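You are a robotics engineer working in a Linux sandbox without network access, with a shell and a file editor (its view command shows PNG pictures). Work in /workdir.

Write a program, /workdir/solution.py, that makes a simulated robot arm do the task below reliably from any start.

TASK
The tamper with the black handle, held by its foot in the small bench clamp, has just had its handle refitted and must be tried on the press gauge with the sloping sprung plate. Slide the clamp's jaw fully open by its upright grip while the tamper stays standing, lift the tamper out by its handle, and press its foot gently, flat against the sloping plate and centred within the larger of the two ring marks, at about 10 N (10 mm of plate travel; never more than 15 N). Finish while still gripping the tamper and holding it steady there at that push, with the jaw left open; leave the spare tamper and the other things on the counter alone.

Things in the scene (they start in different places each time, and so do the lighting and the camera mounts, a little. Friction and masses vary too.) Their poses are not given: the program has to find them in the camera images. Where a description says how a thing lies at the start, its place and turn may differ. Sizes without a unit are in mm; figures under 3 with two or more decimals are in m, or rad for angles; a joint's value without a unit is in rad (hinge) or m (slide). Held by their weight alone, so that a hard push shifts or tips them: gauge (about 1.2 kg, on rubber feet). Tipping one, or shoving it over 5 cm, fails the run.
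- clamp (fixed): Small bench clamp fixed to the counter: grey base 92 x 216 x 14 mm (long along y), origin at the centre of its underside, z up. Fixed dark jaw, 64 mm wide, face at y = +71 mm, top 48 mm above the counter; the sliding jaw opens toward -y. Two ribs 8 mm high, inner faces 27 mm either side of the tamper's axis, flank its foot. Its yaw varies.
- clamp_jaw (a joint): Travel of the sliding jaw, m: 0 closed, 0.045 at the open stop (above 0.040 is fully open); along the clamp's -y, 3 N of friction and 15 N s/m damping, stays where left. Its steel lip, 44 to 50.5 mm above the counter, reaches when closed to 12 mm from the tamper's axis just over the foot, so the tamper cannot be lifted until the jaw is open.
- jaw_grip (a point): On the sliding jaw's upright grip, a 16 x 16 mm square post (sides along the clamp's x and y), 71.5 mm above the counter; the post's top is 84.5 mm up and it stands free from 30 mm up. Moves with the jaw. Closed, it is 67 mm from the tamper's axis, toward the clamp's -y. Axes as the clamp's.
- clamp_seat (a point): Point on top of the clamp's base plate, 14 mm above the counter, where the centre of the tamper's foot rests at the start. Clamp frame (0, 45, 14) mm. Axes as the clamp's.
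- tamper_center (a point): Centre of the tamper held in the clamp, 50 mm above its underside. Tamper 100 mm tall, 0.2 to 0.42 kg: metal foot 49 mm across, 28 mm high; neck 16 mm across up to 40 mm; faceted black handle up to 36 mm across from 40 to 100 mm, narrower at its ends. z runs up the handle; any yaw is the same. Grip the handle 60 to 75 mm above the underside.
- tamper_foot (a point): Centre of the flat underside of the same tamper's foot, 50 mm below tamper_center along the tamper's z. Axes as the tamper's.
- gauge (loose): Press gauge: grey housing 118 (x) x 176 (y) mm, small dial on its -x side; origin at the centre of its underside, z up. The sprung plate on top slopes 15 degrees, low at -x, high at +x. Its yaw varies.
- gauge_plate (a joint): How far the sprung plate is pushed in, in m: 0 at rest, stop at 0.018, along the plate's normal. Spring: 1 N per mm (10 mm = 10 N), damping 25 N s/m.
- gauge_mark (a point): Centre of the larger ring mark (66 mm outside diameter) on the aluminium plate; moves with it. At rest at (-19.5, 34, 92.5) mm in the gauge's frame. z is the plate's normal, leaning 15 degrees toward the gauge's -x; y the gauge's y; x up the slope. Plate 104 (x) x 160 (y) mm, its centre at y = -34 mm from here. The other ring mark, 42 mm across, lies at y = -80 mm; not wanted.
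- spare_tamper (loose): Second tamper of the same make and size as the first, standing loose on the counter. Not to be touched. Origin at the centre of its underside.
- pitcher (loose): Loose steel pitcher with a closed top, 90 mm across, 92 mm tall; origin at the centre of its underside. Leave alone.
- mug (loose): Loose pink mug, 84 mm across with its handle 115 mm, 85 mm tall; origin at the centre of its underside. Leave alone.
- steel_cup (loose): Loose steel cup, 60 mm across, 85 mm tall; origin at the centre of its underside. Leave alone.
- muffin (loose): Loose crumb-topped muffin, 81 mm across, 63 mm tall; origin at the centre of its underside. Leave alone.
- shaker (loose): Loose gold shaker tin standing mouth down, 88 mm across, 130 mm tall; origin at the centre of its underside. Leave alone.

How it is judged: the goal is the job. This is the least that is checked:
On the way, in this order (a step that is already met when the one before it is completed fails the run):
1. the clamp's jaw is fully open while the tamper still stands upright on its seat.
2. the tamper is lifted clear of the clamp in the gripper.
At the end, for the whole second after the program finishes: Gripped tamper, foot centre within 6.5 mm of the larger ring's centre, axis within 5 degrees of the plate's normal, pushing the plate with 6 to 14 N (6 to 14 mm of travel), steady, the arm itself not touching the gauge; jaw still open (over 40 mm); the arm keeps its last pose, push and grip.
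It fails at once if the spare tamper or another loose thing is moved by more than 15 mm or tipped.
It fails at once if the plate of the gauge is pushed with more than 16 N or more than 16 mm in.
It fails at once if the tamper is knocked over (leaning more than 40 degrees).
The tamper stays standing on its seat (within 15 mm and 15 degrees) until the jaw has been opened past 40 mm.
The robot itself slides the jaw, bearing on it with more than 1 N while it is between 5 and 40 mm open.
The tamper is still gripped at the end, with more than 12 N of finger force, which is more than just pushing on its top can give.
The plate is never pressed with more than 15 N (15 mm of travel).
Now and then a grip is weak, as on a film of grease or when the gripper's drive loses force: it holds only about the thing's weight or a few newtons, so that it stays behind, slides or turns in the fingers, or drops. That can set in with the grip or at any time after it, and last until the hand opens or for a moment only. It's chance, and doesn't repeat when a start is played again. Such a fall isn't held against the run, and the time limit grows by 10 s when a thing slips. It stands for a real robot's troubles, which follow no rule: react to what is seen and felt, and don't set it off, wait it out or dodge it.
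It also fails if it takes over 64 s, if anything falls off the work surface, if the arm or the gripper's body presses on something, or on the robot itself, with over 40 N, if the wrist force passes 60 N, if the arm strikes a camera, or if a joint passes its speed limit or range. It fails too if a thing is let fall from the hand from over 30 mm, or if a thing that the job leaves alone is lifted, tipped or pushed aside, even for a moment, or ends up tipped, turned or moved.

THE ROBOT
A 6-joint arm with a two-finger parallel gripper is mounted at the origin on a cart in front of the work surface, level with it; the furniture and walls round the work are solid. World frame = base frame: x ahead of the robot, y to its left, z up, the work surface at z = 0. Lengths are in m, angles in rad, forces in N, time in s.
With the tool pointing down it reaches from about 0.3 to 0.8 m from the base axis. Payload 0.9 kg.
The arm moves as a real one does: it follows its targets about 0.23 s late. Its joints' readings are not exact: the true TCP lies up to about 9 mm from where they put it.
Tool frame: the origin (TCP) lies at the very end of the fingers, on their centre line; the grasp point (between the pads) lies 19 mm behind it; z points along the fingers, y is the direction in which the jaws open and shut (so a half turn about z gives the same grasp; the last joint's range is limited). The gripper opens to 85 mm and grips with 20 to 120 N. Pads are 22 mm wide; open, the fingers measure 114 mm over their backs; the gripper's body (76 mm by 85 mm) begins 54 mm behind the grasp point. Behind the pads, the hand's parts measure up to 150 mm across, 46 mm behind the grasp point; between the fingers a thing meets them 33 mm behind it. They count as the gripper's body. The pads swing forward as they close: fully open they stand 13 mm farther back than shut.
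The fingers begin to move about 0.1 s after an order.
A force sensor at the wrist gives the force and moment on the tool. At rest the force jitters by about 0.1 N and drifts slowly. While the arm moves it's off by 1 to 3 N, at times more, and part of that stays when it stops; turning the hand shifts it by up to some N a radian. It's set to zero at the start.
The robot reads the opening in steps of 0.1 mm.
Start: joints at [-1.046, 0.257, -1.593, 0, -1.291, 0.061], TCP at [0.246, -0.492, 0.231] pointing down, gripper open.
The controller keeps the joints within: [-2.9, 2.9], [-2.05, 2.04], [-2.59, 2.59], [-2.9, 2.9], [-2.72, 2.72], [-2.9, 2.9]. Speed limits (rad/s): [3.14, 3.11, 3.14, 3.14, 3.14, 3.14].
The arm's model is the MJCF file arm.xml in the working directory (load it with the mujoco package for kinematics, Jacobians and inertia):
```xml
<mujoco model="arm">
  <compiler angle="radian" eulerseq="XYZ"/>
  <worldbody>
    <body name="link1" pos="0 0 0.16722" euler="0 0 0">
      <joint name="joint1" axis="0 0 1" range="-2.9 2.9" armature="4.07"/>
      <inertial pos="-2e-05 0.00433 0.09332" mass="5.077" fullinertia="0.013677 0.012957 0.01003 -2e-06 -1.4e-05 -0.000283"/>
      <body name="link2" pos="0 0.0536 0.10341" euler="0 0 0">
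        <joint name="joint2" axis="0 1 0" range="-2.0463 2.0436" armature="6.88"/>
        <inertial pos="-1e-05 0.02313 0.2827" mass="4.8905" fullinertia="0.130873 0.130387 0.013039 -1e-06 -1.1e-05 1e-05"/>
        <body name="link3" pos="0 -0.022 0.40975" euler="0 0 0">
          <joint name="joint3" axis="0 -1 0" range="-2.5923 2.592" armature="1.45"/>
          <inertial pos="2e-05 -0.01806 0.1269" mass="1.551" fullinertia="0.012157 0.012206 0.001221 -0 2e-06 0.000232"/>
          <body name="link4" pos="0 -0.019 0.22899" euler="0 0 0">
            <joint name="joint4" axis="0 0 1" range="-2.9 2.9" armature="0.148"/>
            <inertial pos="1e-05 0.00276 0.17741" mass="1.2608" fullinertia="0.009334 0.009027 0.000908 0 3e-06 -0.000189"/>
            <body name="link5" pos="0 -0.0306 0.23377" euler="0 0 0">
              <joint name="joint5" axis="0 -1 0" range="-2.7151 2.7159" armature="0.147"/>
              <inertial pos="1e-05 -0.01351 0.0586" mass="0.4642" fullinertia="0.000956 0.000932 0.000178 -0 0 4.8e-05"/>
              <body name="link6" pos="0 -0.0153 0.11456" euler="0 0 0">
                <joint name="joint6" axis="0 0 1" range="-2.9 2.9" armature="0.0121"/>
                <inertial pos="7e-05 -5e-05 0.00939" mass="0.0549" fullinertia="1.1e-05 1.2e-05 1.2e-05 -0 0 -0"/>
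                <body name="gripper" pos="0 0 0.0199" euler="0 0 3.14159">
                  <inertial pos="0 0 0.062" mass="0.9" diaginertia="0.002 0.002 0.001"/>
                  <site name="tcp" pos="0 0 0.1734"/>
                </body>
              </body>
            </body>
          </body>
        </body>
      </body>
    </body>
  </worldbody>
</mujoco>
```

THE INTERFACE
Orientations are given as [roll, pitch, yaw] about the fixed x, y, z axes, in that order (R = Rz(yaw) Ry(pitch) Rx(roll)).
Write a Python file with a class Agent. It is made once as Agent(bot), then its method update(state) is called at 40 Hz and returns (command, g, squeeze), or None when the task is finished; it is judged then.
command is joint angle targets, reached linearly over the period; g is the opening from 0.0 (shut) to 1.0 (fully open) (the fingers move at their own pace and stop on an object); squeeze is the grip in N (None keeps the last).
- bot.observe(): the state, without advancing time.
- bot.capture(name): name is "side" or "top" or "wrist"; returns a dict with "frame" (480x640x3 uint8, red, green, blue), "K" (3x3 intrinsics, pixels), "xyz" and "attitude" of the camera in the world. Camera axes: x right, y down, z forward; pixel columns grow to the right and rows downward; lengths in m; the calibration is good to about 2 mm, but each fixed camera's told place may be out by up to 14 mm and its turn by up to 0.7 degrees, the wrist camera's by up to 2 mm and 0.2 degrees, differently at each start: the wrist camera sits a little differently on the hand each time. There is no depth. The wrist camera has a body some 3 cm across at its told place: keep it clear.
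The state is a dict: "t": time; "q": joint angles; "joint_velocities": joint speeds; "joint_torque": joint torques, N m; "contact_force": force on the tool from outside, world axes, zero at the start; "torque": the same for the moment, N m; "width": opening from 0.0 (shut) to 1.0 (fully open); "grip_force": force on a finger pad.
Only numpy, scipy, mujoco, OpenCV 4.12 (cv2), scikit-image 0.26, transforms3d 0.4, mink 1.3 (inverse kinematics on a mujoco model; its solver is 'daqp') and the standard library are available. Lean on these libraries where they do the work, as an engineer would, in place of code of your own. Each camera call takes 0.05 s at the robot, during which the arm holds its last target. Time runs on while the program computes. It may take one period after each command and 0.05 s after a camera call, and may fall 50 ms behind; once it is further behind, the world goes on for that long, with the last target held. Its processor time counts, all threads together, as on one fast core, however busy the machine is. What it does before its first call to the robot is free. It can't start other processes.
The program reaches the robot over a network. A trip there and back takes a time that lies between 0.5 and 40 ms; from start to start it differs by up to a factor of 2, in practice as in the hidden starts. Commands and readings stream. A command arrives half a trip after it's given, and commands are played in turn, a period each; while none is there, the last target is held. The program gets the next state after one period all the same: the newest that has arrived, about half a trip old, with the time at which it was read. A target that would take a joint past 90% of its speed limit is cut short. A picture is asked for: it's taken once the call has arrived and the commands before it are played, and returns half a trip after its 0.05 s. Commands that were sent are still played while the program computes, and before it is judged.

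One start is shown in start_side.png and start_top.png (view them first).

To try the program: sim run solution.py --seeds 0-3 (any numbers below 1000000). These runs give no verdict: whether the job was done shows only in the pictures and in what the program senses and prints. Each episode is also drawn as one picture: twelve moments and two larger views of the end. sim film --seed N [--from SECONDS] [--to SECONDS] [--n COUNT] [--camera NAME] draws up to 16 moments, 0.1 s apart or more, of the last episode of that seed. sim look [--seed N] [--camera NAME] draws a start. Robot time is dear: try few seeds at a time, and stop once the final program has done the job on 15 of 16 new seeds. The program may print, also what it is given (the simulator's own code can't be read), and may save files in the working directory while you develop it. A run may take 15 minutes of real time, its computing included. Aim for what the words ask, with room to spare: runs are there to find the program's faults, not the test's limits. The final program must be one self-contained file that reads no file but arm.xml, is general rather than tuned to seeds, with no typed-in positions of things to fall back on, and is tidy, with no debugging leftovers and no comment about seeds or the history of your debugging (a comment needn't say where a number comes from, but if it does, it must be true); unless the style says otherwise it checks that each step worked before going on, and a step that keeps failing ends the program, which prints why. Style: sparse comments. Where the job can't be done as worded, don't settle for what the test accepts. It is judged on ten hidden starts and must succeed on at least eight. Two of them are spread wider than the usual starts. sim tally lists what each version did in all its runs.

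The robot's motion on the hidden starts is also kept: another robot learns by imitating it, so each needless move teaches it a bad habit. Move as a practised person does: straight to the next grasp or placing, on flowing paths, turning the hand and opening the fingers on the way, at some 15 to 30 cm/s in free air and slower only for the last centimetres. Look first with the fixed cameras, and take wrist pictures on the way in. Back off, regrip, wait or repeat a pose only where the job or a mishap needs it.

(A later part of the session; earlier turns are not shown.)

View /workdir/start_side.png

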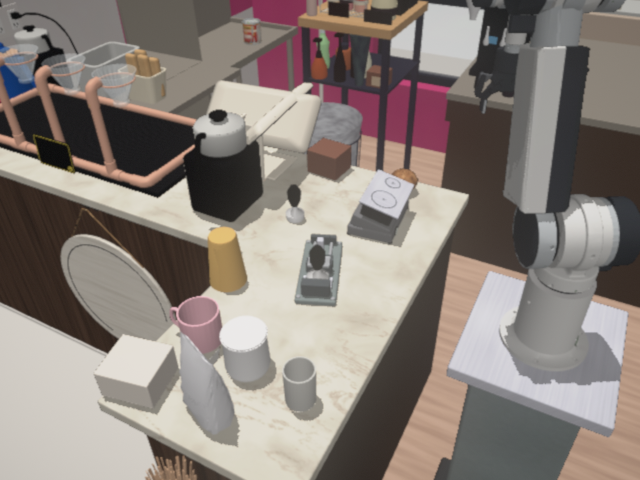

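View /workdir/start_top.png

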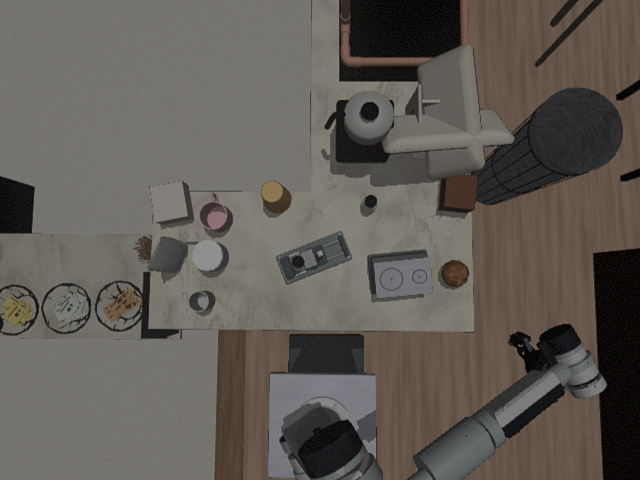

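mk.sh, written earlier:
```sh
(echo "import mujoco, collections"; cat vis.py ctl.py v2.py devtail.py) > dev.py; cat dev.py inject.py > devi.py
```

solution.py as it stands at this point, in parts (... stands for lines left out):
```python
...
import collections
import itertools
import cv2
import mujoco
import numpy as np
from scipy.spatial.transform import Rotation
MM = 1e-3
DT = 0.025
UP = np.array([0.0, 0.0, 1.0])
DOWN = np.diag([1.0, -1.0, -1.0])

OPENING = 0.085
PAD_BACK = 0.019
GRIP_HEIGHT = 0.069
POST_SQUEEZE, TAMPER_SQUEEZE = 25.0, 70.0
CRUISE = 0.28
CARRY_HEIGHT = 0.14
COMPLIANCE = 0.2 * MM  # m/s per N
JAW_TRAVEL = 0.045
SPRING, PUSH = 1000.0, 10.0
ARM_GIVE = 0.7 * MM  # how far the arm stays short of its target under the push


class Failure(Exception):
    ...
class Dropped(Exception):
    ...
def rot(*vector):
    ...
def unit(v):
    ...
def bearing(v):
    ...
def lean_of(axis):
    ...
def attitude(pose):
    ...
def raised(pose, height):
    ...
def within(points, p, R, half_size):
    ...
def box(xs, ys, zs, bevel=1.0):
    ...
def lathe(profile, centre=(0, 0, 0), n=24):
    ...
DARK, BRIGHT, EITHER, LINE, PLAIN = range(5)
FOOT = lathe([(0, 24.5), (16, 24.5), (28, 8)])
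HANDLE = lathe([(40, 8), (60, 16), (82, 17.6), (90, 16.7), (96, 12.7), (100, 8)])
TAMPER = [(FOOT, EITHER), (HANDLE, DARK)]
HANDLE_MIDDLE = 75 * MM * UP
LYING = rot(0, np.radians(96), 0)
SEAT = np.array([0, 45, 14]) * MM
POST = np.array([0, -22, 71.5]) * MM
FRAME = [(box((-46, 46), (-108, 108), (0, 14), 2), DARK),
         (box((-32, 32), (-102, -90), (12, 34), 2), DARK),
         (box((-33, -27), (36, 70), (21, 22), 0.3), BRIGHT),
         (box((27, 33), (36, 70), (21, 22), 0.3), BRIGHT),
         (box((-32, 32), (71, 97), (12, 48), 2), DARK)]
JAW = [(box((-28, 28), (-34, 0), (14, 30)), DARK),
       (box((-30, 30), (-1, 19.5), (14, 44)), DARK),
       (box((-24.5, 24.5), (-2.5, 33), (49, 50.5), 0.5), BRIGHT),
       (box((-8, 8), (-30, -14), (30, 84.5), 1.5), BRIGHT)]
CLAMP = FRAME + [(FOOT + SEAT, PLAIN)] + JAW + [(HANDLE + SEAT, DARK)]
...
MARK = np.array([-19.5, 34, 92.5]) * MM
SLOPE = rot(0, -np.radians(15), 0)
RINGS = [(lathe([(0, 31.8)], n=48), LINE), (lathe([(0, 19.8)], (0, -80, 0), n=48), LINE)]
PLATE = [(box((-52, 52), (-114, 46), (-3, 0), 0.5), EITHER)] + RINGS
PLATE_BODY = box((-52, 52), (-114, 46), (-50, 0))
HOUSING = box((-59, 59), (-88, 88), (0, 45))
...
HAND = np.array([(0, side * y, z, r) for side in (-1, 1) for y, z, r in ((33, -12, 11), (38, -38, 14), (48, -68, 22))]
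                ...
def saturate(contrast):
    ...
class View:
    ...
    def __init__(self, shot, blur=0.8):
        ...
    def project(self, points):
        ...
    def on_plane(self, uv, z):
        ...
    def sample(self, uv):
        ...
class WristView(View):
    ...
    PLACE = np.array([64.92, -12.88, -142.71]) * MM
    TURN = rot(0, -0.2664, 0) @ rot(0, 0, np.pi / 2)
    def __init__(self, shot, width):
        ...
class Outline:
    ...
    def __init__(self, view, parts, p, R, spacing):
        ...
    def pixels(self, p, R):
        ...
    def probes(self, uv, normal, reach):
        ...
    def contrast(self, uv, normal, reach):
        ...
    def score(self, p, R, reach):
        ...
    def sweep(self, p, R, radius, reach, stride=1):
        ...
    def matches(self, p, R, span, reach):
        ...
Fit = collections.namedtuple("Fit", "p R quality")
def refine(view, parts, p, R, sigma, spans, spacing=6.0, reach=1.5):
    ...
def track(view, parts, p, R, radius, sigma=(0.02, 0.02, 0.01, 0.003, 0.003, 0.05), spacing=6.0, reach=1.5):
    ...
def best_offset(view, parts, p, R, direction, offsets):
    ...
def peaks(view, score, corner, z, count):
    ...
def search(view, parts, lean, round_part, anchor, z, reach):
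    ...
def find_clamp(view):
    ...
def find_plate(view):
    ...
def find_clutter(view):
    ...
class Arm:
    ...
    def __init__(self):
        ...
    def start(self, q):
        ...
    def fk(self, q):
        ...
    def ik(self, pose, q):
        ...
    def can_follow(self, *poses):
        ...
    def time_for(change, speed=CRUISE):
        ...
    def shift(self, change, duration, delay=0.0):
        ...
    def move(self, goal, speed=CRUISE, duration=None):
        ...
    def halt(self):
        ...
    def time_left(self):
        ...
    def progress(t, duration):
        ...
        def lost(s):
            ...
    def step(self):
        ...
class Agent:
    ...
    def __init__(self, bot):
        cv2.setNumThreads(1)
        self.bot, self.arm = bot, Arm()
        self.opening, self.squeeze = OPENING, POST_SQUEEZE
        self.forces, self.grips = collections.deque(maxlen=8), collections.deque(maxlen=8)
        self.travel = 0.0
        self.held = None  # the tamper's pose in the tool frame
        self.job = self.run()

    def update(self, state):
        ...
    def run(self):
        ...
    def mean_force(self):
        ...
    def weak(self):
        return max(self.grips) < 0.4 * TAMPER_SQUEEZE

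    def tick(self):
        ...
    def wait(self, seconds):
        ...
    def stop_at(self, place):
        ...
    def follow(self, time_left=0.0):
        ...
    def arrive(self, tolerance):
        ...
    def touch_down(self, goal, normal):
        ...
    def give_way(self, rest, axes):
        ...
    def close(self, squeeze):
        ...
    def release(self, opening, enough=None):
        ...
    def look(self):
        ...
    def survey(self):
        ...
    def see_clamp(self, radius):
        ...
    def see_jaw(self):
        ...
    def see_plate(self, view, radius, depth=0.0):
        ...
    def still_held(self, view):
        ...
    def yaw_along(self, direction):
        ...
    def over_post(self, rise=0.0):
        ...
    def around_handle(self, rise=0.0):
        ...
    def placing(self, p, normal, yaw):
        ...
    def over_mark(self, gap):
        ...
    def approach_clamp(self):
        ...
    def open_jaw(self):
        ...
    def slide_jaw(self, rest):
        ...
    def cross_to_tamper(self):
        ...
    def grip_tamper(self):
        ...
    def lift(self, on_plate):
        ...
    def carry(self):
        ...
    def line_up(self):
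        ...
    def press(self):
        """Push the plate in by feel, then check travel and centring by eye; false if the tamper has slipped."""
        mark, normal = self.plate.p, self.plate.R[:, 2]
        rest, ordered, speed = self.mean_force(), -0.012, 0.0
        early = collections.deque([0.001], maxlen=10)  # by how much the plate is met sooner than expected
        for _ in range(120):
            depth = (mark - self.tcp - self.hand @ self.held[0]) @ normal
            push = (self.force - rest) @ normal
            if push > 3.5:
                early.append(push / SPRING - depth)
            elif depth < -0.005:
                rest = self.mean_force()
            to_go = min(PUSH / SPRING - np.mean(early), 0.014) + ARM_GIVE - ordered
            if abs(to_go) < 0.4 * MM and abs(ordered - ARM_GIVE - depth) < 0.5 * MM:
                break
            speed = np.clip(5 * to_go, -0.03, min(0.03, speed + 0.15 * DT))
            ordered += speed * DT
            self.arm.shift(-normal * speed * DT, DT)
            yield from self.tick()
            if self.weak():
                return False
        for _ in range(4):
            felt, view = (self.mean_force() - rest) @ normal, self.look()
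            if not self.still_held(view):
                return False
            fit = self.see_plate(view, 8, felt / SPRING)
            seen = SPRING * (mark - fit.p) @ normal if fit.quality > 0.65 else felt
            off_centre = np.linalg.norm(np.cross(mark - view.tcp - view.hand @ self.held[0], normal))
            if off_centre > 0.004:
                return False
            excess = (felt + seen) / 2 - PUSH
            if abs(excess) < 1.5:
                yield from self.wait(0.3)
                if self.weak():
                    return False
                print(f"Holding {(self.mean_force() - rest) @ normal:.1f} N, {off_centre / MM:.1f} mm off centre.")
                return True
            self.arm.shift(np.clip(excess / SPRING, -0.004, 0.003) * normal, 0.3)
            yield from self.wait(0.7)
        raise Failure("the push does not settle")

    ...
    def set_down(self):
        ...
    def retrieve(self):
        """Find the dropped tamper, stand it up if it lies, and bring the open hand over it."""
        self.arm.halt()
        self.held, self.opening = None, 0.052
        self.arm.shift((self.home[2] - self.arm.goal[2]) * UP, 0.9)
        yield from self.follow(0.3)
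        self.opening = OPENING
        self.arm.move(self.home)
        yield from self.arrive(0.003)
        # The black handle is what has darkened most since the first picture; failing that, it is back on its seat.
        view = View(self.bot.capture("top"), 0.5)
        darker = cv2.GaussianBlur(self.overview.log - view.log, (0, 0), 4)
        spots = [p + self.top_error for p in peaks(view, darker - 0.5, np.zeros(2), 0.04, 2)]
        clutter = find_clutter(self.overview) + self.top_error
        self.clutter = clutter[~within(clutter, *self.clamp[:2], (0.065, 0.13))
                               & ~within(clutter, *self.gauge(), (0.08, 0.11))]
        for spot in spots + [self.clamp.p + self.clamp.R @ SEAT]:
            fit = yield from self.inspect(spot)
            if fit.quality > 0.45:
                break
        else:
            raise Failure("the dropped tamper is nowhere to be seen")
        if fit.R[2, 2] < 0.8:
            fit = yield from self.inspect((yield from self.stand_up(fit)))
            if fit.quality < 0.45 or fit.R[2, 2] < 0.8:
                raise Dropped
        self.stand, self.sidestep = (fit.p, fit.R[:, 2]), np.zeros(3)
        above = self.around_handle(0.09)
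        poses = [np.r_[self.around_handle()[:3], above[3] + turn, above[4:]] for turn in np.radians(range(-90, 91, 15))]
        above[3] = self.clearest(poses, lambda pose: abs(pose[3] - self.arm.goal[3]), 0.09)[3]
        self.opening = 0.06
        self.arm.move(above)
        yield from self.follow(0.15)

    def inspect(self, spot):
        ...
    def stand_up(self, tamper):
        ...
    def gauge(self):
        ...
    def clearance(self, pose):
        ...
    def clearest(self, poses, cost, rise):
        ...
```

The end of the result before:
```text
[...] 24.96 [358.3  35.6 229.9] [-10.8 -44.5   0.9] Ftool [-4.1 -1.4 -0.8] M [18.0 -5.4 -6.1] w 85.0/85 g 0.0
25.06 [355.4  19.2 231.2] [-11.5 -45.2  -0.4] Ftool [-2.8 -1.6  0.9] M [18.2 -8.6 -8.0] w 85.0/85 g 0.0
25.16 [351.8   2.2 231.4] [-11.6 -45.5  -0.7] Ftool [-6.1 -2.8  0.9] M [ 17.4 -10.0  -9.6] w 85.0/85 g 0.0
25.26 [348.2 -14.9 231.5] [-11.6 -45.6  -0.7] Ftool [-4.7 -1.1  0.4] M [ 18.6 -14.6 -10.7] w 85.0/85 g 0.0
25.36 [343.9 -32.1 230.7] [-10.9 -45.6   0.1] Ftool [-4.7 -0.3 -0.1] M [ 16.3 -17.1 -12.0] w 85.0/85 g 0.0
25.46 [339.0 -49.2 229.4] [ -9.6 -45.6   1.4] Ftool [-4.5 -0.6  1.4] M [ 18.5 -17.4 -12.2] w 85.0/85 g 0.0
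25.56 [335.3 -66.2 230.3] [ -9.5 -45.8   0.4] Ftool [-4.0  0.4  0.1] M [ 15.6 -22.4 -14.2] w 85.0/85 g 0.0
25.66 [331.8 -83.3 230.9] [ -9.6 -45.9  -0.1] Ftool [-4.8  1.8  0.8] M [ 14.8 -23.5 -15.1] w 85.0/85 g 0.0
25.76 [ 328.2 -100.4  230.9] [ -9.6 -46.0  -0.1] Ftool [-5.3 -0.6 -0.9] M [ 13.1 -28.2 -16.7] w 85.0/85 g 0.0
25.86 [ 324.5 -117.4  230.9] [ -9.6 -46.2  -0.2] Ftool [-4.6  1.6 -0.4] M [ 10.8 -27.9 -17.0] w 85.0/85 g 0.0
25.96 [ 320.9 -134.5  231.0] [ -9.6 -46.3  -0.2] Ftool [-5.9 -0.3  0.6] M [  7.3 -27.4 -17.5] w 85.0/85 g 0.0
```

```bash
cd /workdir; python - <<'E'
s=open('solution.py').read()
def rep(a,b):
    global s
    assert s.count(a)==1,a
    s=s.replace(a,b)
rep("""            if abs(excess) < 1.5:
                yield from self.wait(0.3)
                if self.weak():
                    return False
                print(f"Holding {(self.mean_force() - rest) @ normal:.1f} N, {off_centre / MM:.1f} mm off centre.")
                return True
            self.arm.shift(np.clip(excess / SPRING, -0.004, 0.003) * normal, 0.3)
            yield from self.wait(0.7)
""","""            if abs(excess) > 1.5:
                self.arm.shift(np.clip(excess / SPRING, -0.004, 0.003) * normal, 0.3)
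                yield from self.wait(0.7)
                continue
            yield from self.wait(0.3)
            if min(self.grips) > WEAK_GRIP:
                print(f"Holding {(self.mean_force() - rest) @ normal:.1f} N, {off_centre / MM:.1f} mm off centre.")
                return True
""")
rep("max(self.grips) < 0.4 * TAMPER_SQUEEZE","max(self.grips) < WEAK_GRIP")
rep("TAMPER_SQUEEZE = 25.0, 70.0\n","TAMPER_SQUEEZE = 25.0, 70.0\nWEAK_GRIP = 0.4 * TAMPER_SQUEEZE\n")
rep("""        above = self.around_handle(0.09)
        poses = [np.r_[self.around_handle()[:3], above[3] + turn, above[4:]] for turn in np.radians(range(-90, 91, 15))]
        above[3] = self.clearest(poses, lambda pose: abs(pose[3] - self.arm.goal[3]), 0.09)[3]
""","""        grasp, above = self.around_handle(), self.around_handle(0.09)
        poses = [grasp + [0, 0, 0, turn, 0, 0] for turn in np.radians(range(-90, 91, 15))]
        above[3] = self.clearest(poses, lambda pose: abs(pose[3] - grasp[3]), 0.09)[3]
""")
rep("""        self.held = None  # the tamper's pose in the tool frame
""","""        self.stand = None  # where the tamper's foot can rest, and its axis there
        self.held = None  # the tamper's pose in the tool frame
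        self.gripped = None  # its foot's place in that frame before any slip
""")
open('solution.py','w').write(s)
E
python -m pyflakes solution.py; awk 'length>120{print FNR}' solution.py; sed -n '/^class Agent/,$p' solution.py
```

```text
class Agent:
    """The steps are generators that yield once a control period."""

    def __init__(self, bot):
        cv2.setNumThreads(1)
        self.bot, self.arm = bot, Arm()
        self.opening, self.squeeze = OPENING, POST_SQUEEZE
        self.forces, self.grips = collections.deque(maxlen=8), collections.deque(maxlen=8)
        self.travel = 0.0
        self.stand = None  # where the tamper's foot can rest, and its axis there
        self.held = None  # the tamper's pose in the tool frame
        self.gripped = None  # its foot's place in that frame before any slip
        self.job = self.run()

    def update(self, state):
        self.state = state
        self.tcp, self.hand = self.arm.fk(state["q"])
        self.width = state["width"] * OPENING
        self.force = np.array(state["contact_force"], float)
        self.forces.append(self.force)
        self.grips.append(state["grip_force"])
        try:
            next(self.job)
        except StopIteration:
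            return None
        except Failure as reason:
            print("Stopped:", reason)
            return None
        return self.arm.step(), self.opening / OPENING, self.squeeze

    def run(self):
        self.arm.start(self.state["q"])
        self.home = self.arm.pose.copy()
        self.survey()
        yield from self.approach_clamp()
        yield from self.open_jaw()
        self.cross_to_tamper()
        dropped = on_plate = False
        for _ in range(6):
            try:
                if dropped:
                    yield from self.retrieve()
                    dropped = on_plate = False
                yield from self.grip_tamper()
                if (yield from self.lift(on_plate)):
                    if not on_plate:
                        yield from self.carry()
                    on_plate = True
                    if (yield from self.line_up()) and (yield from self.press()):
                        return
                print("The tamper is slipping; setting it down to grip it again.")
                yield from self.set_down()
            except Dropped:
                print("The tamper is out of the fingers; looking for it.")
                dropped = True
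        raise Failure("the tamper keeps slipping")

    # Waiting and feeling

    def mean_force(self):
        return np.mean(self.forces, axis=0)

    def weak(self):
        return max(self.grips) < WEAK_GRIP

    def tick(self):
        yield
        if self.held is not None and self.width < 0.026:
            raise Dropped

    def wait(self, seconds):
        for _ in range(round(seconds / DT)):
            yield from self.tick()

    def stop_at(self, place):
        self.arm.halt()
        self.arm.shift(place - self.arm.goal[:3], 3 * DT)

    def follow(self, time_left=0.0):
        """Follow the path until time_left remains; an obstacle ends the job."""
        while self.arm.time_left() > time_left:
            yield from self.tick()
            jolt = self.force - self.forces[0]
            if np.linalg.norm(jolt) > 20 and np.linalg.norm(self.force) > 30:
                self.stop_at(self.tcp + 0.004 * unit(jolt))
                yield from self.wait(0.4)
                raise Failure("the hand ran into something")

    def arrive(self, tolerance):
        yield from self.follow()
        for _ in range(20):
            if np.linalg.norm(self.tcp - self.arm.goal[:3]) < tolerance:
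                break
            yield from self.tick()

    def touch_down(self, goal, normal):
        """Move to goal, creeping for the last centimetre and stopping early on contact."""
        rest = self.mean_force()
        creep = np.clip((self.arm.goal - goal)[:3] @ normal, 0, 0.01) * normal
        self.arm.move(goal + np.r_[creep, 0, 0, 0], 0.05)
        self.arm.shift(-creep, 1.0, self.arm.time_left() - 0.1)
        for _ in range(round((self.arm.time_left() + 0.3) / DT)):
            yield
            if (self.force - rest) @ normal > 6:
                self.stop_at(self.tcp)
                break

    def give_way(self, rest, axes):
        """Let the hand yield to the forces along the axes (columns)."""
        push = (self.force - rest) @ axes
        self.arm.shift(axes @ (push - push.clip(-2, 2)).clip(-25, 25) * COMPLIANCE * DT, DT)

    def close(self, squeeze):
        """Close the fingers, yielding to what they meet. Returns the force felt before."""
        rest, steady = self.mean_force(), 0
        self.opening, self.squeeze = 0.0, squeeze
        for step in range(60):
            before = self.width
            yield
            self.give_way(rest, np.eye(3))
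            steady = steady + 1 if step > 8 and abs(self.width - before) < 0.2 * MM else 0
            if steady >= 3:
                break
        return rest

    def release(self, opening, enough=None):
        self.held, self.opening = None, opening
        for _ in range(40):
            yield
            if self.width > (enough or opening - 0.004):
                break

    # Looking

    def look(self):
        return WristView(self.bot.capture("wrist"), self.width)

    def survey(self):
        for _ in range(3):
            self.overview = View(self.bot.capture("top"), 0.5)
            self.clamp, self.plate = find_clamp(self.overview), find_plate(self.overview)
            if self.clamp.quality > 0.55 and self.plate.quality > 0.45:
                return
        raise Failure("the clamp and the gauge were not both found")

    def see_clamp(self, radius):
        fit = track(self.look(), CLAMP, self.clamp.p, self.clamp.R, radius)
        if fit.quality > 0.45:
            self.clamp = fit
        return fit.quality > 0.45

    def see_jaw(self):
        view = self.look()
        fit = refine(view, FRAME[:2], self.clamp.p, self.clamp.R, (0.002, 0.002, 0.002, 1e-3, 1e-3, 0.01), (6, 3, 2))
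        if fit.quality > 0.45:
            self.clamp = fit
        p, R, _ = self.clamp
        short = best_offset(view, JAW, p - JAW_TRAVEL * R[:, 1], R, R[:, 1], np.arange(45, -2.1, -0.5) * MM)
        self.travel = JAW_TRAVEL - short

    def see_plate(self, view, radius, depth=0.0):
        p, R = self.plate.p - depth * self.plate.R[:, 2], self.plate.R
        foot, turn = view.tcp + view.hand @ self.held[0], view.hand @ self.held[1]
        in_front = [((foot + points @ turn.T - p) @ R, PLAIN) for points, _ in TAMPER]
        return track(view, RINGS + in_front, p, R, radius, spacing=4.0, reach=2.5)

    def still_held(self, view):
        """Update the tamper's pose in the hand; false if it has slid or turned, or the grip is weak."""
        p, R = view.tcp + view.hand @ self.held[0], view.hand @ self.held[1]
        upright = [0.001] * 3 + [1e-4] * 3
        fit = refine(view, TAMPER[1:], p, R, upright, (16, 10, 6, 3), 4.0)
        if fit.quality < 0.6:
            slid = p + R[:, 2] * best_offset(view, TAMPER[1:], p, R, R[:, 2], np.arange(-40, 4) * MM)
            fit = max(fit, refine(view, TAMPER[1:], slid, R, upright, (16, 10, 6, 3), 4.0), key=lambda f: f.quality)
        drift = (fit.p - view.tcp) @ view.hand - self.gripped
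        firm = np.hypot(drift[0], drift[2]) < 0.0055 and fit.quality > 0.42
        if not firm and fit.quality < 0.6:
            fit = refine(view, TAMPER, fit.p, R, [0.008] * 3 + [0.15] * 3, (20, 12, 6, 3), 4.0)
        if fit.quality > 0.35:
            self.held = (fit.p - view.tcp) @ view.hand, view.hand.T @ fit.R
        return firm and not self.weak()

    # Hand poses

    def yaw_along(self, direction):
        """The yaw nearest the present one that puts the pads parallel to direction."""
        now = self.arm.goal[3]
        return now + (bearing(direction) - now + np.pi / 2) % np.pi - np.pi / 2

    def over_post(self, rise=0.0):
        p, R, _ = self.clamp
        place, yaw = p + R @ (POST - [0, self.travel, PAD_BACK - rise]), self.yaw_along(R[:, 1])
        wrist = bearing(place) - yaw
        return np.r_[place, yaw + np.pi * np.sign(wrist) * (abs(wrist) > 2.8), 0, 0]

    def around_handle(self, rise=0.0):
        p, axis = self.stand
        return np.r_[p + axis * (GRIP_HEIGHT - PAD_BACK + rise), self.arm.goal[3], lean_of(axis)[:2]]

    def placing(self, p, normal, yaw):
        """The hand pose that stands the held tamper at p, along normal."""
        foot, axis = self.held[0], self.held[1][:, 2]
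        pose = np.r_[p, yaw, lean_of(normal)[:2]]
        for _ in range(12):
            pose[4:] += np.cross(attitude(pose) @ axis, normal)[:2]
        pose[:3] -= attitude(pose) @ foot
        return pose

    def over_mark(self, gap):
        p, R, _ = self.plate
        yaw = np.clip(self.yaw_along(R[:, 1]), bearing(p) - 2.6, bearing(p) + 2.6)
        return self.placing(p + gap * R[:, 2], R[:, 2], yaw)

    # The steps

    def approach_clamp(self):
        rough = self.clamp.p
        self.arm.move(self.over_post(0.1))
        yield from self.follow(0.15)
        for _ in range(3):
            if self.see_clamp(70):
                break
            yield from self.arrive(0.002)
        else:
            raise Failure("the wrist camera does not see the clamp")
        # The top camera's error is much the same all over the counter.
        self.top_error = self.clamp.p - rough
        self.plate = self.plate._replace(p=self.plate.p + self.top_error)
        self.arm.move(self.over_post(0.1), duration=0.45)
        self.arm.shift(-0.1 * UP, 0.85)
        yield from self.follow(0.5)
        self.see_clamp(10)

    def open_jaw(self):
        for _ in range(4):
            self.opening = 0.045
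            self.arm.move(self.over_post(), 0.15)
            yield from self.arrive(0.004)
            rest = yield from self.close(POST_SQUEEZE)
            if 0.012 < self.width < 0.021:
                yield from self.slide_jaw(rest)
            yield from self.release(0.066, 0.036)
            self.see_jaw()
            if self.travel > 0.043:
                return
            print(f"The jaw is only {self.travel / MM:.0f} mm open; gripping it again.")
        raise Failure("the jaw does not open")

    def slide_jaw(self, rest):
        """Draw the post back until the stop is felt or the fingers lose it."""
        back, start, way = -self.clamp.R[:, 1], self.tcp, JAW_TRAVEL - self.travel
        self.arm.shift((way + 0.003) * back, 0.4 + way / 0.09)
        trail = collections.deque([0.0], maxlen=4)
        for _ in range(70):
            yield
            self.give_way(rest, self.clamp.R[:, ::2])
            moved, drag = (self.tcp - start) @ back, (rest - self.force) @ back
            stalled = moved - trail[0] < 0.3 * MM and moved > way - 0.5 * MM
            trail.append(moved)
            at_stop = stalled or (drag > 8 and moved > way - 0.002)
            if at_stop or moved > way + 0.002 or drag > 25 or self.width < 0.012:
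                break
        self.arm.halt()
        self.arm.shift(min((self.tcp - self.arm.goal[:3]) @ back, 0) * back, 0.15)

    def cross_to_tamper(self):
        """Hop from the post to the tamper, the open fingers passing either side of the handle."""
        p, R, _ = self.clamp
        self.stand = p + R @ SEAT, R[:, 2]
        self.sidestep = -0.003 * R[:, 1]  # away from the fixed jaw
        self.arm.move(self.around_handle(), duration=0.9)
        self.arm.shift(0.02 * UP, 0.4)
        self.arm.shift(-0.02 * UP, 0.45, 0.45)

    def grip_tamper(self):
        for _ in range(3):
            self.arm.move(self.around_handle(), 0.12)
            yield from self.arrive(0.004)
            yield from self.close(TAMPER_SQUEEZE)
            if not 0.029 < self.width < 0.042:
                raise Dropped
            if not self.weak():
                p, axis = self.stand
                self.held = (p - self.tcp) @ self.hand * [1, 0, 1], self.hand.T @ rot(*lean_of(axis))
                self.gripped = self.held[0]
                return
            print("The grip is weak; gripping again.")
            yield from self.release(0.052)
        raise Failure("the fingers do not grip")

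    def lift(self, on_plate):
        """Raise the tamper a little and see that it has come along."""
        p, axis = self.stand
        self.arm.shift((0.018 if on_plate else 0.03) * axis + self.sidestep, 0.55)
        yield from self.wait(0.5)
        firm = self.still_held(self.look())
        self.gripped = self.held[0]
        return firm

    def carry(self):
        self.sidestep = np.zeros(3)
        foot = self.arm.goal[:3] + attitude(self.arm.goal) @ self.held[0]
        self.arm.shift(max(CARRY_HEIGHT - foot[2], 0) * UP, 0.7)
        yield from self.follow(0.33)
        self.arm.move(self.over_mark(0.045))
        yield from self.follow(0.05)

    def line_up(self):
        """Come down to just above the large ring, centring on the way; false if the tamper has slipped."""
        view = self.look()
        firm, fit = self.still_held(view), self.see_plate(view, 44)
        if fit.quality > 0.4:
            self.plate = fit
        self.arm.move(self.over_mark(0.018 if fit.quality > 0.4 else 0.03), duration=0.45)
        yield from self.follow(0.05)
        for _ in range(3):
            view = self.look()
            firm, fit = self.still_held(view) and firm, self.see_plate(view, 44)
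            if fit.quality > 0.65:
                break
            yield from self.wait(0.3)
        else:
            raise Failure("the wrist camera does not see the gauge's rings")
        self.plate = fit
        self.stand = fit.p - 0.005 * fit.R[:, 2], fit.R[:, 2]  # the plate sinks under a tamper being regripped
        change = self.over_mark(0.012) - self.arm.goal
        self.arm.shift(change, 0.45)
        if np.linalg.norm(change[:3]) > 0.012 or not firm:
            yield from self.follow()
        return firm

    def press(self):
        """Push the plate in by feel, then check travel and centring by eye; false if the tamper has slipped."""
        mark, normal = self.plate.p, self.plate.R[:, 2]
        rest, ordered, speed = self.mean_force(), -0.012, 0.0
        early = collections.deque([0.001], maxlen=10)  # by how much the plate is met sooner than expected
        for _ in range(120):
            depth = (mark - self.tcp - self.hand @ self.held[0]) @ normal
            push = (self.force - rest) @ normal
            if push > 3.5:
                early.append(push / SPRING - depth)
            elif depth < -0.005:
                rest = self.mean_force()
            to_go = min(PUSH / SPRING - np.mean(early), 0.014) + ARM_GIVE - ordered
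            if abs(to_go) < 0.4 * MM and abs(ordered - ARM_GIVE - depth) < 0.5 * MM:
                break
            speed = np.clip(5 * to_go, -0.03, min(0.03, speed + 0.15 * DT))
            ordered += speed * DT
            self.arm.shift(-normal * speed * DT, DT)
            yield from self.tick()
            if self.weak():
                return False
        for _ in range(4):
            felt, view = (self.mean_force() - rest) @ normal, self.look()
            if not self.still_held(view):
                return False
            fit = self.see_plate(view, 8, felt / SPRING)
            seen = SPRING * (mark - fit.p) @ normal if fit.quality > 0.65 else felt
            off_centre = np.linalg.norm(np.cross(mark - view.tcp - view.hand @ self.held[0], normal))
            if off_centre > 0.004:
                return False
            excess = (felt + seen) / 2 - PUSH
            if abs(excess) > 1.5:
                self.arm.shift(np.clip(excess / SPRING, -0.004, 0.003) * normal, 0.3)
                yield from self.wait(0.7)
                continue
            yield from self.wait(0.3)
            if min(self.grips) > WEAK_GRIP:
                print(f"Holding {(self.mean_force() - rest) @ normal:.1f} N, {off_centre / MM:.1f} mm off centre.")
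                return True
        raise Failure("the push does not settle")

    # Mishaps

    def set_down(self):
        """Stand the tamper on its support and loosen the fingers, which keep it from sliding down the plate."""
        p, axis = self.stand
        self.arm.halt()
        yield from self.touch_down(self.placing(p + self.sidestep, axis, self.arm.goal[3]), axis)
        yield from self.release(0.052)
        if axis[2] > 0.99:
            fit = track(self.look(), TAMPER[1:], p, rot(*lean_of(axis)), 24, (0.004, 0.004, 0.002, 1e-4, 1e-4, 1e-4))
            if fit.quality < 0.35:
                raise Dropped
            self.stand = np.r_[fit.p[:2], p[2]], axis

    def retrieve(self):
        """Find the dropped tamper, stand it up if it lies, and bring the open hand over it."""
        self.arm.halt()
        self.held, self.opening = None, 0.052
        self.arm.shift((self.home[2] - self.arm.goal[2]) * UP, 0.9)
        yield from self.follow(0.3)
        self.opening = OPENING
        self.arm.move(self.home)
        yield from self.arrive(0.003)
        # The black handle is what has darkened most since the first picture; failing that, it is back on its seat.
        view = View(self.bot.capture("top"), 0.5)
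        darker = cv2.GaussianBlur(self.overview.log - view.log, (0, 0), 4)
        spots = [p + self.top_error for p in peaks(view, darker - 0.5, np.zeros(2), 0.04, 2)]
        clutter = find_clutter(self.overview) + self.top_error
        self.clutter = clutter[~within(clutter, *self.clamp[:2], (0.065, 0.13))
                               & ~within(clutter, *self.gauge(), (0.08, 0.11))]
        for spot in spots + [self.clamp.p + self.clamp.R @ SEAT]:
            fit = yield from self.inspect(spot)
            if fit.quality > 0.45:
                break
        else:
            raise Failure("the dropped tamper is nowhere to be seen")
        if fit.R[2, 2] < 0.8:
            fit = yield from self.inspect((yield from self.stand_up(fit)))
            if fit.quality < 0.45 or fit.R[2, 2] < 0.8:
                raise Dropped
        self.stand, self.sidestep = (fit.p, fit.R[:, 2]), np.zeros(3)
        grasp, above = self.around_handle(), self.around_handle(0.09)
        poses = [grasp + [0, 0, 0, turn, 0, 0] for turn in np.radians(range(-90, 91, 15))]
        above[3] = self.clearest(poses, lambda pose: abs(pose[3] - grasp[3]), 0.09)[3]
        self.opening = 0.06
        self.arm.move(above)
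        yield from self.follow(0.15)

    def inspect(self, spot):
        """Look down on the handle near spot and fit the tamper, standing or lying."""
        yaw = np.clip(self.home[3], bearing(spot) - 2.0, bearing(spot) + 2.0)
        self.arm.move(np.r_[spot[:2] - 0.02 * np.array([np.cos(yaw), np.sin(yaw)]), self.home[2], yaw, 0, 0])
        yield from self.arrive(0.002)
        view, counter = self.look(), np.r_[spot[:2], self.clamp.p[2]]
        p, R = counter + within(spot, *self.clamp[:2], (0.046, 0.108)) * SEAT[2] * UP, np.eye(3)
        if within(spot, *self.gauge(), (0.08, 0.088)):
            R = self.plate.R
            p = counter + UP * ((self.plate.p - counter) @ R[:, 2] - 0.003) / R[2, 2]
        fits = [track(view, TAMPER, p, R, 80, (0.02, 0.02, 0.003, 0.03, 0.03, 0.03), 4.0)]
        for heading in np.radians(range(0, 360, 20)):
            R = rot(0, 0, heading) @ LYING
            fits.append(track(view, TAMPER, counter + 0.018 * UP - R @ HANDLE_MIDDLE, R, 50,
                              (0.03, 0.03, 0.004, 0.05, 0.05, 0.3), 4.0))
        return max(fits, key=lambda fit: fit.quality)

    def stand_up(self, tamper):
        """Grip the lying tamper aslant, swing it upright and stand it where it lay. Returns that place."""
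        axis = tamper.R[:, 2]
        heading, grasp = unit(axis * [1, 1, 0]), tamper.p + 0.072 * axis + 0.004 * UP
        poses = []
        for slant, turn in itertools.product(np.radians((48, 40, 32, 24, 16, 8)), (-np.pi, 0, np.pi)):
            back = np.cos(slant) * UP + np.sin(slant) * heading
            poses.append(np.r_[grasp - PAD_BACK * back, self.yaw_along(heading) + turn, lean_of(back)[:2]])
        pick = self.clearest(poses, lambda pose: -3 * np.linalg.norm(pose[4:]) - heading @ attitude(pose)[:, 0], 0.14)
        self.opening = 0.06
        self.arm.move(raised(pick, 0.14))
        yield from self.follow(0.1)
        self.arm.move(raised(pick, 0.02), 0.1)
        yield from self.follow()
        yield from self.touch_down(pick, UP)
        yield from self.close(TAMPER_SQUEEZE)
        if not 0.029 < self.width < 0.042:
            raise Dropped
        self.held = (tamper.p - self.tcp) @ self.hand * [1, 0, 1], self.hand.T @ tamper.R
        self.arm.shift(0.15 * UP, 1.1)
        yield from self.follow()

        places = [np.r_[(tamper.p + along * axis)[:2], self.clamp.p[2]] for along in (0.035, 0.055)]
        yaws = pick[3] + np.radians(range(-180, 181, 20))
        poses = [self.placing(place, UP, yaw) for place in places for yaw in yaws]
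        put = self.clearest(poses, lambda pose: 0.3 * abs(pose[3] - pick[3]), 0.11)
        self.arm.move(raised(put, 0.11), 0.2)
        yield from self.follow(0.1)
        self.arm.move(raised(put, 0.02), 0.1)
        yield from self.follow()
        yield from self.touch_down(raised(put, -0.006), UP)
        place = self.tcp + self.hand @ self.held[0]
        yield from self.release(0.07)
        self.arm.shift(0.04 * UP - 0.05 * self.hand[:, 2], 0.7)
        self.arm.shift(0.08 * UP, 0.7, 0.35)
        yield from self.follow(0.1)
        self.opening = OPENING
        return place

    def gauge(self):
        R = self.plate.R @ SLOPE.T
        return self.plate.p - R @ MARK, R

    def clearance(self, pose):
        """The hand's least distance from the clutter, the counter, the clamp and the gauge."""
        solids = [(points, self.clamp.p, self.clamp.R) for points, _ in FRAME]
        solids += [(points - [0, self.travel, 0], self.clamp.p, self.clamp.R) for points, _ in JAW]
        solids += [(HOUSING, *self.gauge()), (PLATE_BODY, self.plate.p, self.plate.R)]
        centres = pose[:3] + HAND[:, :3] @ attitude(pose).T
        apart = (centres[:, None] - self.clutter).clip((-1, -1, 0), None)
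        gaps = [np.linalg.norm(apart, axis=2).min(1, initial=1.0) - HAND[:, 3] - 0.005,
                np.where(HAND[:, 2] < -0.05, centres[:, 2] - self.clamp.p[2] - HAND[:, 3], 1.0)]
        for points, p, R in solids:
            local = (centres - p) @ R
            gaps.append(np.linalg.norm(local - local.clip(points.min(0), points.max(0)), axis=1) - HAND[:, 3])
        return np.min(gaps)

    def clearest(self, poses, cost, rise):
        """The pose with the most room and least cost that the arm can come down to from rise above it."""
        room = [min(self.clearance(raised(pose, share * rise)) for share in (0, 0.2, 0.4, 0.7)) for pose in poses]
        for i in np.argsort([cost(pose) - 100 * min(gap, 0.02) for pose, gap in zip(poses, room)]):
            if room[i] > 0 and self.arm.can_follow(raised(poses[i], rise), poses[i]):
                return poses[i]
        raise Failure("the hand has no room to reach the dropped tamper")
```

```bash
cd /workdir; sim run solution.py --seeds 200-215 | grep -v -e drawn -e printed: ; python - <<'E'
import cv2,glob,numpy as np
ims=[]
for s in range(200,216):
    f=sorted(glob.glob('pics/film_*_%d.png'%s))[-1];im=cv2.imread(f)
    a=np.hstack([im[675:1000,170:500],cv2.resize(im[800:1000,770:1050],(455,325))]);cv2.putText(a,str(s),(5,25),0,.8,(0,0,255),2);ims.append(cv2.resize(a,None,fx=.63,fy=.63,interpolation=cv2.INTER_AREA))
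cv2.imwrite('m.png',np.vstack([np.hstack(ims[i:i+4]) for i in range(0,16,4)]))
E
sim tally
```

View /workdir/m.png

```text
seed 200: ran (13.27 s, 0.07 s of it while the program computed)
  peaks (forces smoothed over 0.04 s; joint_speed as a share of its limit): {'wrist_N': 28.07, 'joint_speed': 0.32}
    Holding 9.6 N, 0.4 mm off centre.
seed 201: ran (12.83 s, 0.05 s of it while the program computed)
  peaks (forces smoothed over 0.04 s; joint_speed as a share of its limit): {'wrist_N': 27.59, 'joint_speed': 0.3}
    Holding 9.8 N, 0.3 mm off centre.
seed 202: ran (13.87 s)
  peaks (forces smoothed over 0.04 s; joint_speed as a share of its limit): {'wrist_N': 25.75, 'joint_speed': 0.3}
    Holding 9.9 N, 0.5 mm off centre.
seed 203: ran (13.38 s, 0.05 s of it while the program computed)
  peaks (forces smoothed over 0.04 s; joint_speed as a share of its limit): {'wrist_N': 28.11, 'joint_speed': 0.33}
    Holding 9.9 N, 0.5 mm off centre.
seed 204: ran (13.36 s, 0.06 s of it while the program computed)
  peaks (forces smoothed over 0.04 s; joint_speed as a share of its limit): {'wrist_N': 23.56, 'joint_speed': 0.41}
    Holding 9.7 N, 0.3 mm off centre.
seed 205: ran (13.97 s, 0.05 s of it while the program computed)
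  peaks (forces smoothed over 0.04 s; joint_speed as a share of its limit): {'wrist_N': 25.62, 'joint_speed': 0.38}
    Holding 9.3 N, 0.4 mm off centre.
seed 206: ran (12.88 s)
  peaks (forces smoothed over 0.04 s; joint_speed as a share of its limit): {'wrist_N': 18.11, 'joint_speed': 0.4}
    Holding 9.9 N, 0.3 mm off centre.
seed 207: ran (13.39 s)
  peaks (forces smoothed over 0.04 s; joint_speed as a share of its limit): {'wrist_N': 23.93, 'joint_speed': 0.23}
    Holding 9.3 N, 0.4 mm off centre.
seed 208: ran (13.46 s)
  peaks (forces smoothed over 0.04 s; joint_speed as a share of its limit): {'wrist_N': 13.88, 'joint_speed': 0.29}
    Holding 9.6 N, 0.7 mm off centre.
seed 209: ran (12.13 s)
  peaks (forces smoothed over 0.04 s; joint_speed as a share of its limit): {'wrist_N': 18.96, 'joint_speed': 0.36}
    Holding 9.5 N, 0.5 mm off centre.
seed 210: ran (13.79 s, 0.07 s of it while the program computed)
  peaks (forces smoothed over 0.04 s; joint_speed as a share of its limit): {'wrist_N': 24.5, 'joint_speed': 0.29}
    Holding 9.6 N, 0.9 mm off centre.
seed 211: ran (13.89 s, 0.07 s of it while the program computed)
  peaks (forces smoothed over 0.04 s; joint_speed as a share of its limit): {'wrist_N': 19.21, 'joint_speed': 0.26}
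    Holding 9.7 N, 0.4 mm off centre.
seed 212: ran (12.62 s, 0.05 s of it while the program computed)
  peaks (forces smoothed over 0.04 s; joint_speed as a share of its limit): {'wrist_N': 21.65, 'joint_speed': 0.3}
    Holding 9.8 N, 0.4 mm off centre.
seed 213: ran (12.85 s)
  peaks (forces smoothed over 0.04 s; joint_speed as a share of its limit): {'wrist_N': 22.92, 'joint_speed': 0.32}
    Holding 9.7 N, 0.5 mm off centre.
seed 214: ran (13.84 s)
  peaks (forces smoothed over 0.04 s; joint_speed as a share of its limit): {'wrist_N': 11.3, 'joint_speed': 0.22}
    Holding 9.8 N, 0.2 mm off centre.
seed 215: ran (17.64 s)
  peaks (forces smoothed over 0.04 s; joint_speed as a share of its limit): {'wrist_N': 15.91, 'joint_speed': 0.25}
    The tamper is slipping; setting it down to grip it again.
    Holding 9.8 N, 0.4 mm off centre.
16 run
versions 1-1: 4 runs
version 2, dev1.py: 1 runs, on seeds 0; peak wrist force 1 N, highest fall 0 mm, largest shift of a thing to be left alone 0 mm
version 3, dev.py: 1 runs, on seeds 1; peak wrist force 48 N, highest fall 0 mm, largest shift of a thing to be left alone 0 mm
version 4, dev.py: 2 runs, on seeds 1-2; peak wrist force 22 N, highest fall 0 mm, largest shift of a thing to be left alone 0 mm
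version 5, dev.py: 10 runs, on seeds 3-12; peak wrist force 29 N, highest fall 0 mm, largest shift of a thing to be left alone 0 mm
version 6, devi.py: 6 runs, on seeds 1-3,5-7; peak wrist force 24 N, highest fall 1114 mm, largest shift of a thing to be left alone 0 mm
version 7, devi.py: 4 runs, on seeds 3,5-7; peak wrist force 63 N, highest fall 117 mm, largest shift of a thing to be left alone 2 mm
version 8, devi.py: 6 runs, on seeds 1-2,4-7; peak wrist force 24 N, highest fall 69 mm, largest shift of a thing to be left alone 0 mm
version 9, devi.py: 4 runs, on seeds 1-2,5-6; peak wrist force 23 N, highest fall 79 mm, largest shift of a thing to be left alone 0 mm
version 10, solution.py: 16 runs, on seeds 20,23,25,30,100-111; peak wrist force 53 N, highest fall 0 mm, largest shift of a thing to be left alone 0 mm
version 11, dev.py: 1 runs, on seeds 109; peak wrist force 18 N, highest fall 0 mm, largest shift of a thing to be left alone 0 mm
version 12, devi.py: 4 runs, on seeds 2,5-6,109; peak wrist force 21 N, highest fall 53 mm, largest shift of a thing to be left alone 0 mm
version 13, solution.py as it stands: 16 runs, on seeds 200-215; peak wrist force 28 N, highest fall 0 mm, largest shift of a thing to be left alone 0 mm
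```

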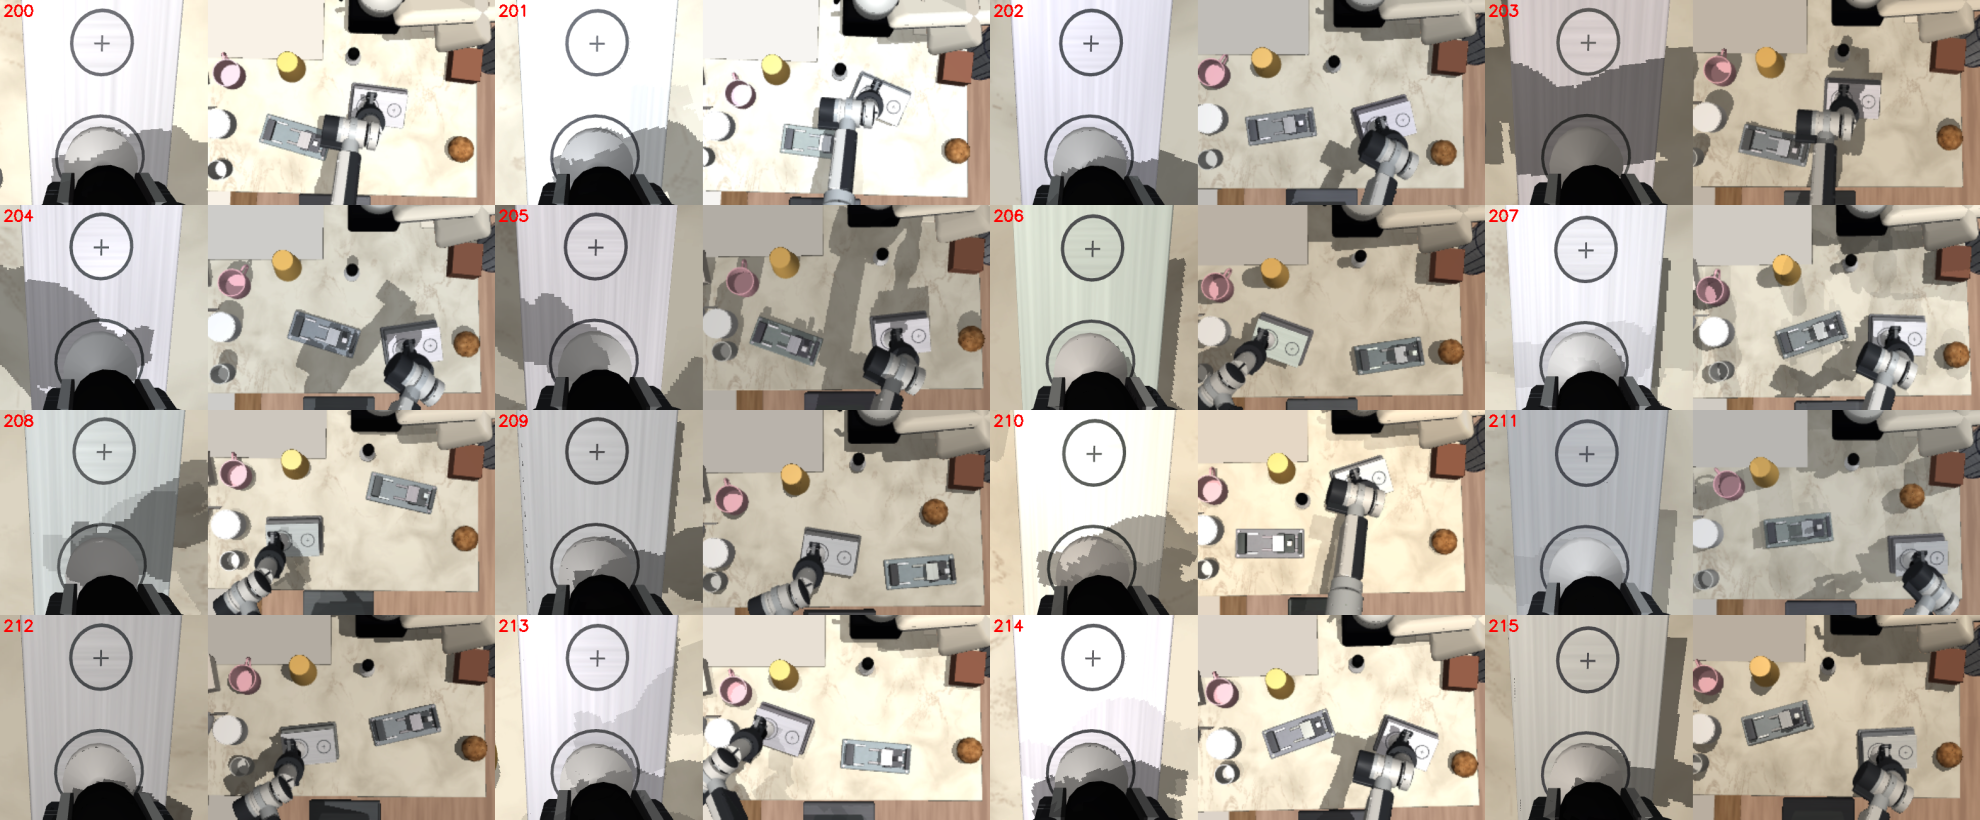

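```bash
cd /workdir; sim film --seed 215 --from 7.3 --to 14.8 --n 16 --camera wrist; mkdir -p dev && mv cap.py ctl.py dev*.py dims.py inject.* mk.sh prof.py ringt.py show.py sol_v10.py t*.py v*.py weak.py m.png m2.png data dev/; rm -rf __pycache__; ls
```

View /workdir/pics/part_2_215.png

```text
picture: /workdir/pics/part_2_215.png
arm.xml
dev
pics
solution.py
start_side.png
start_top.png
```

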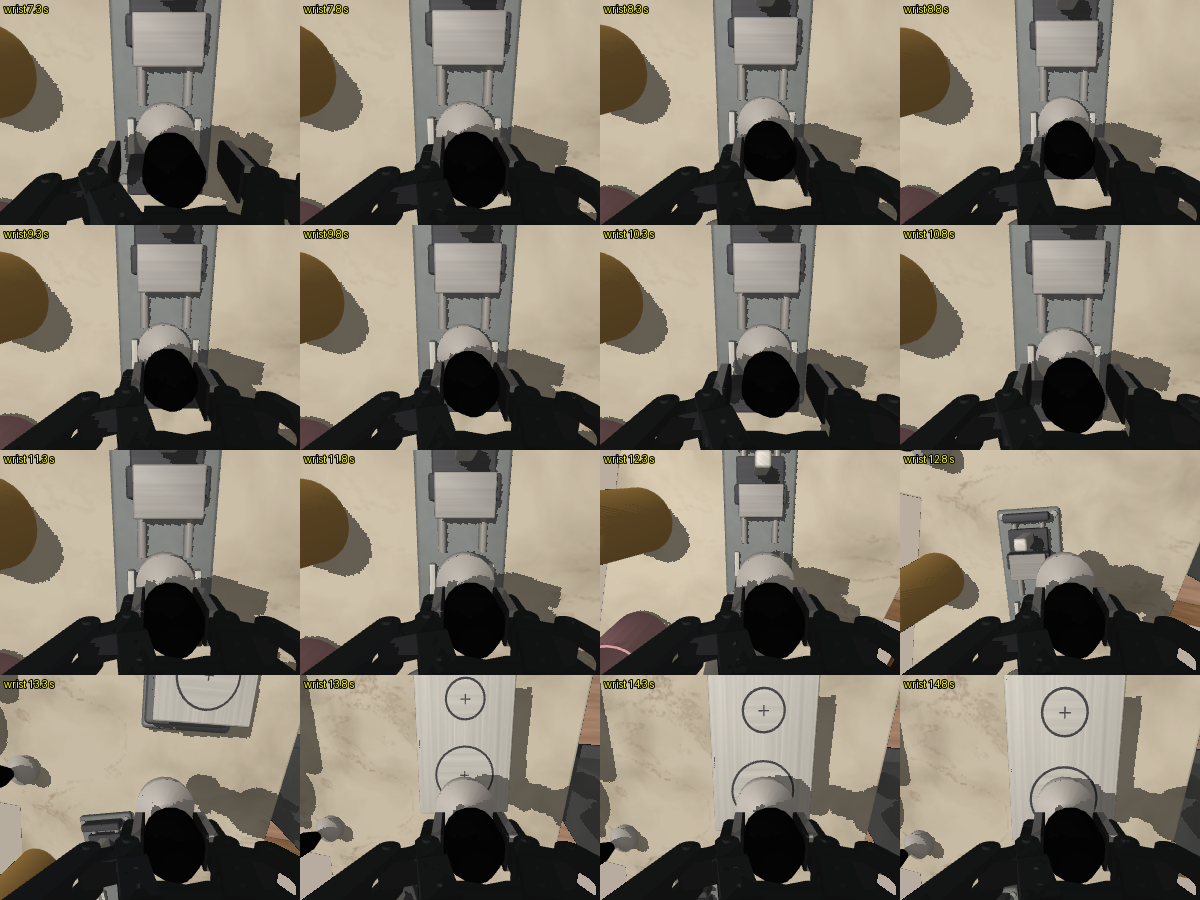

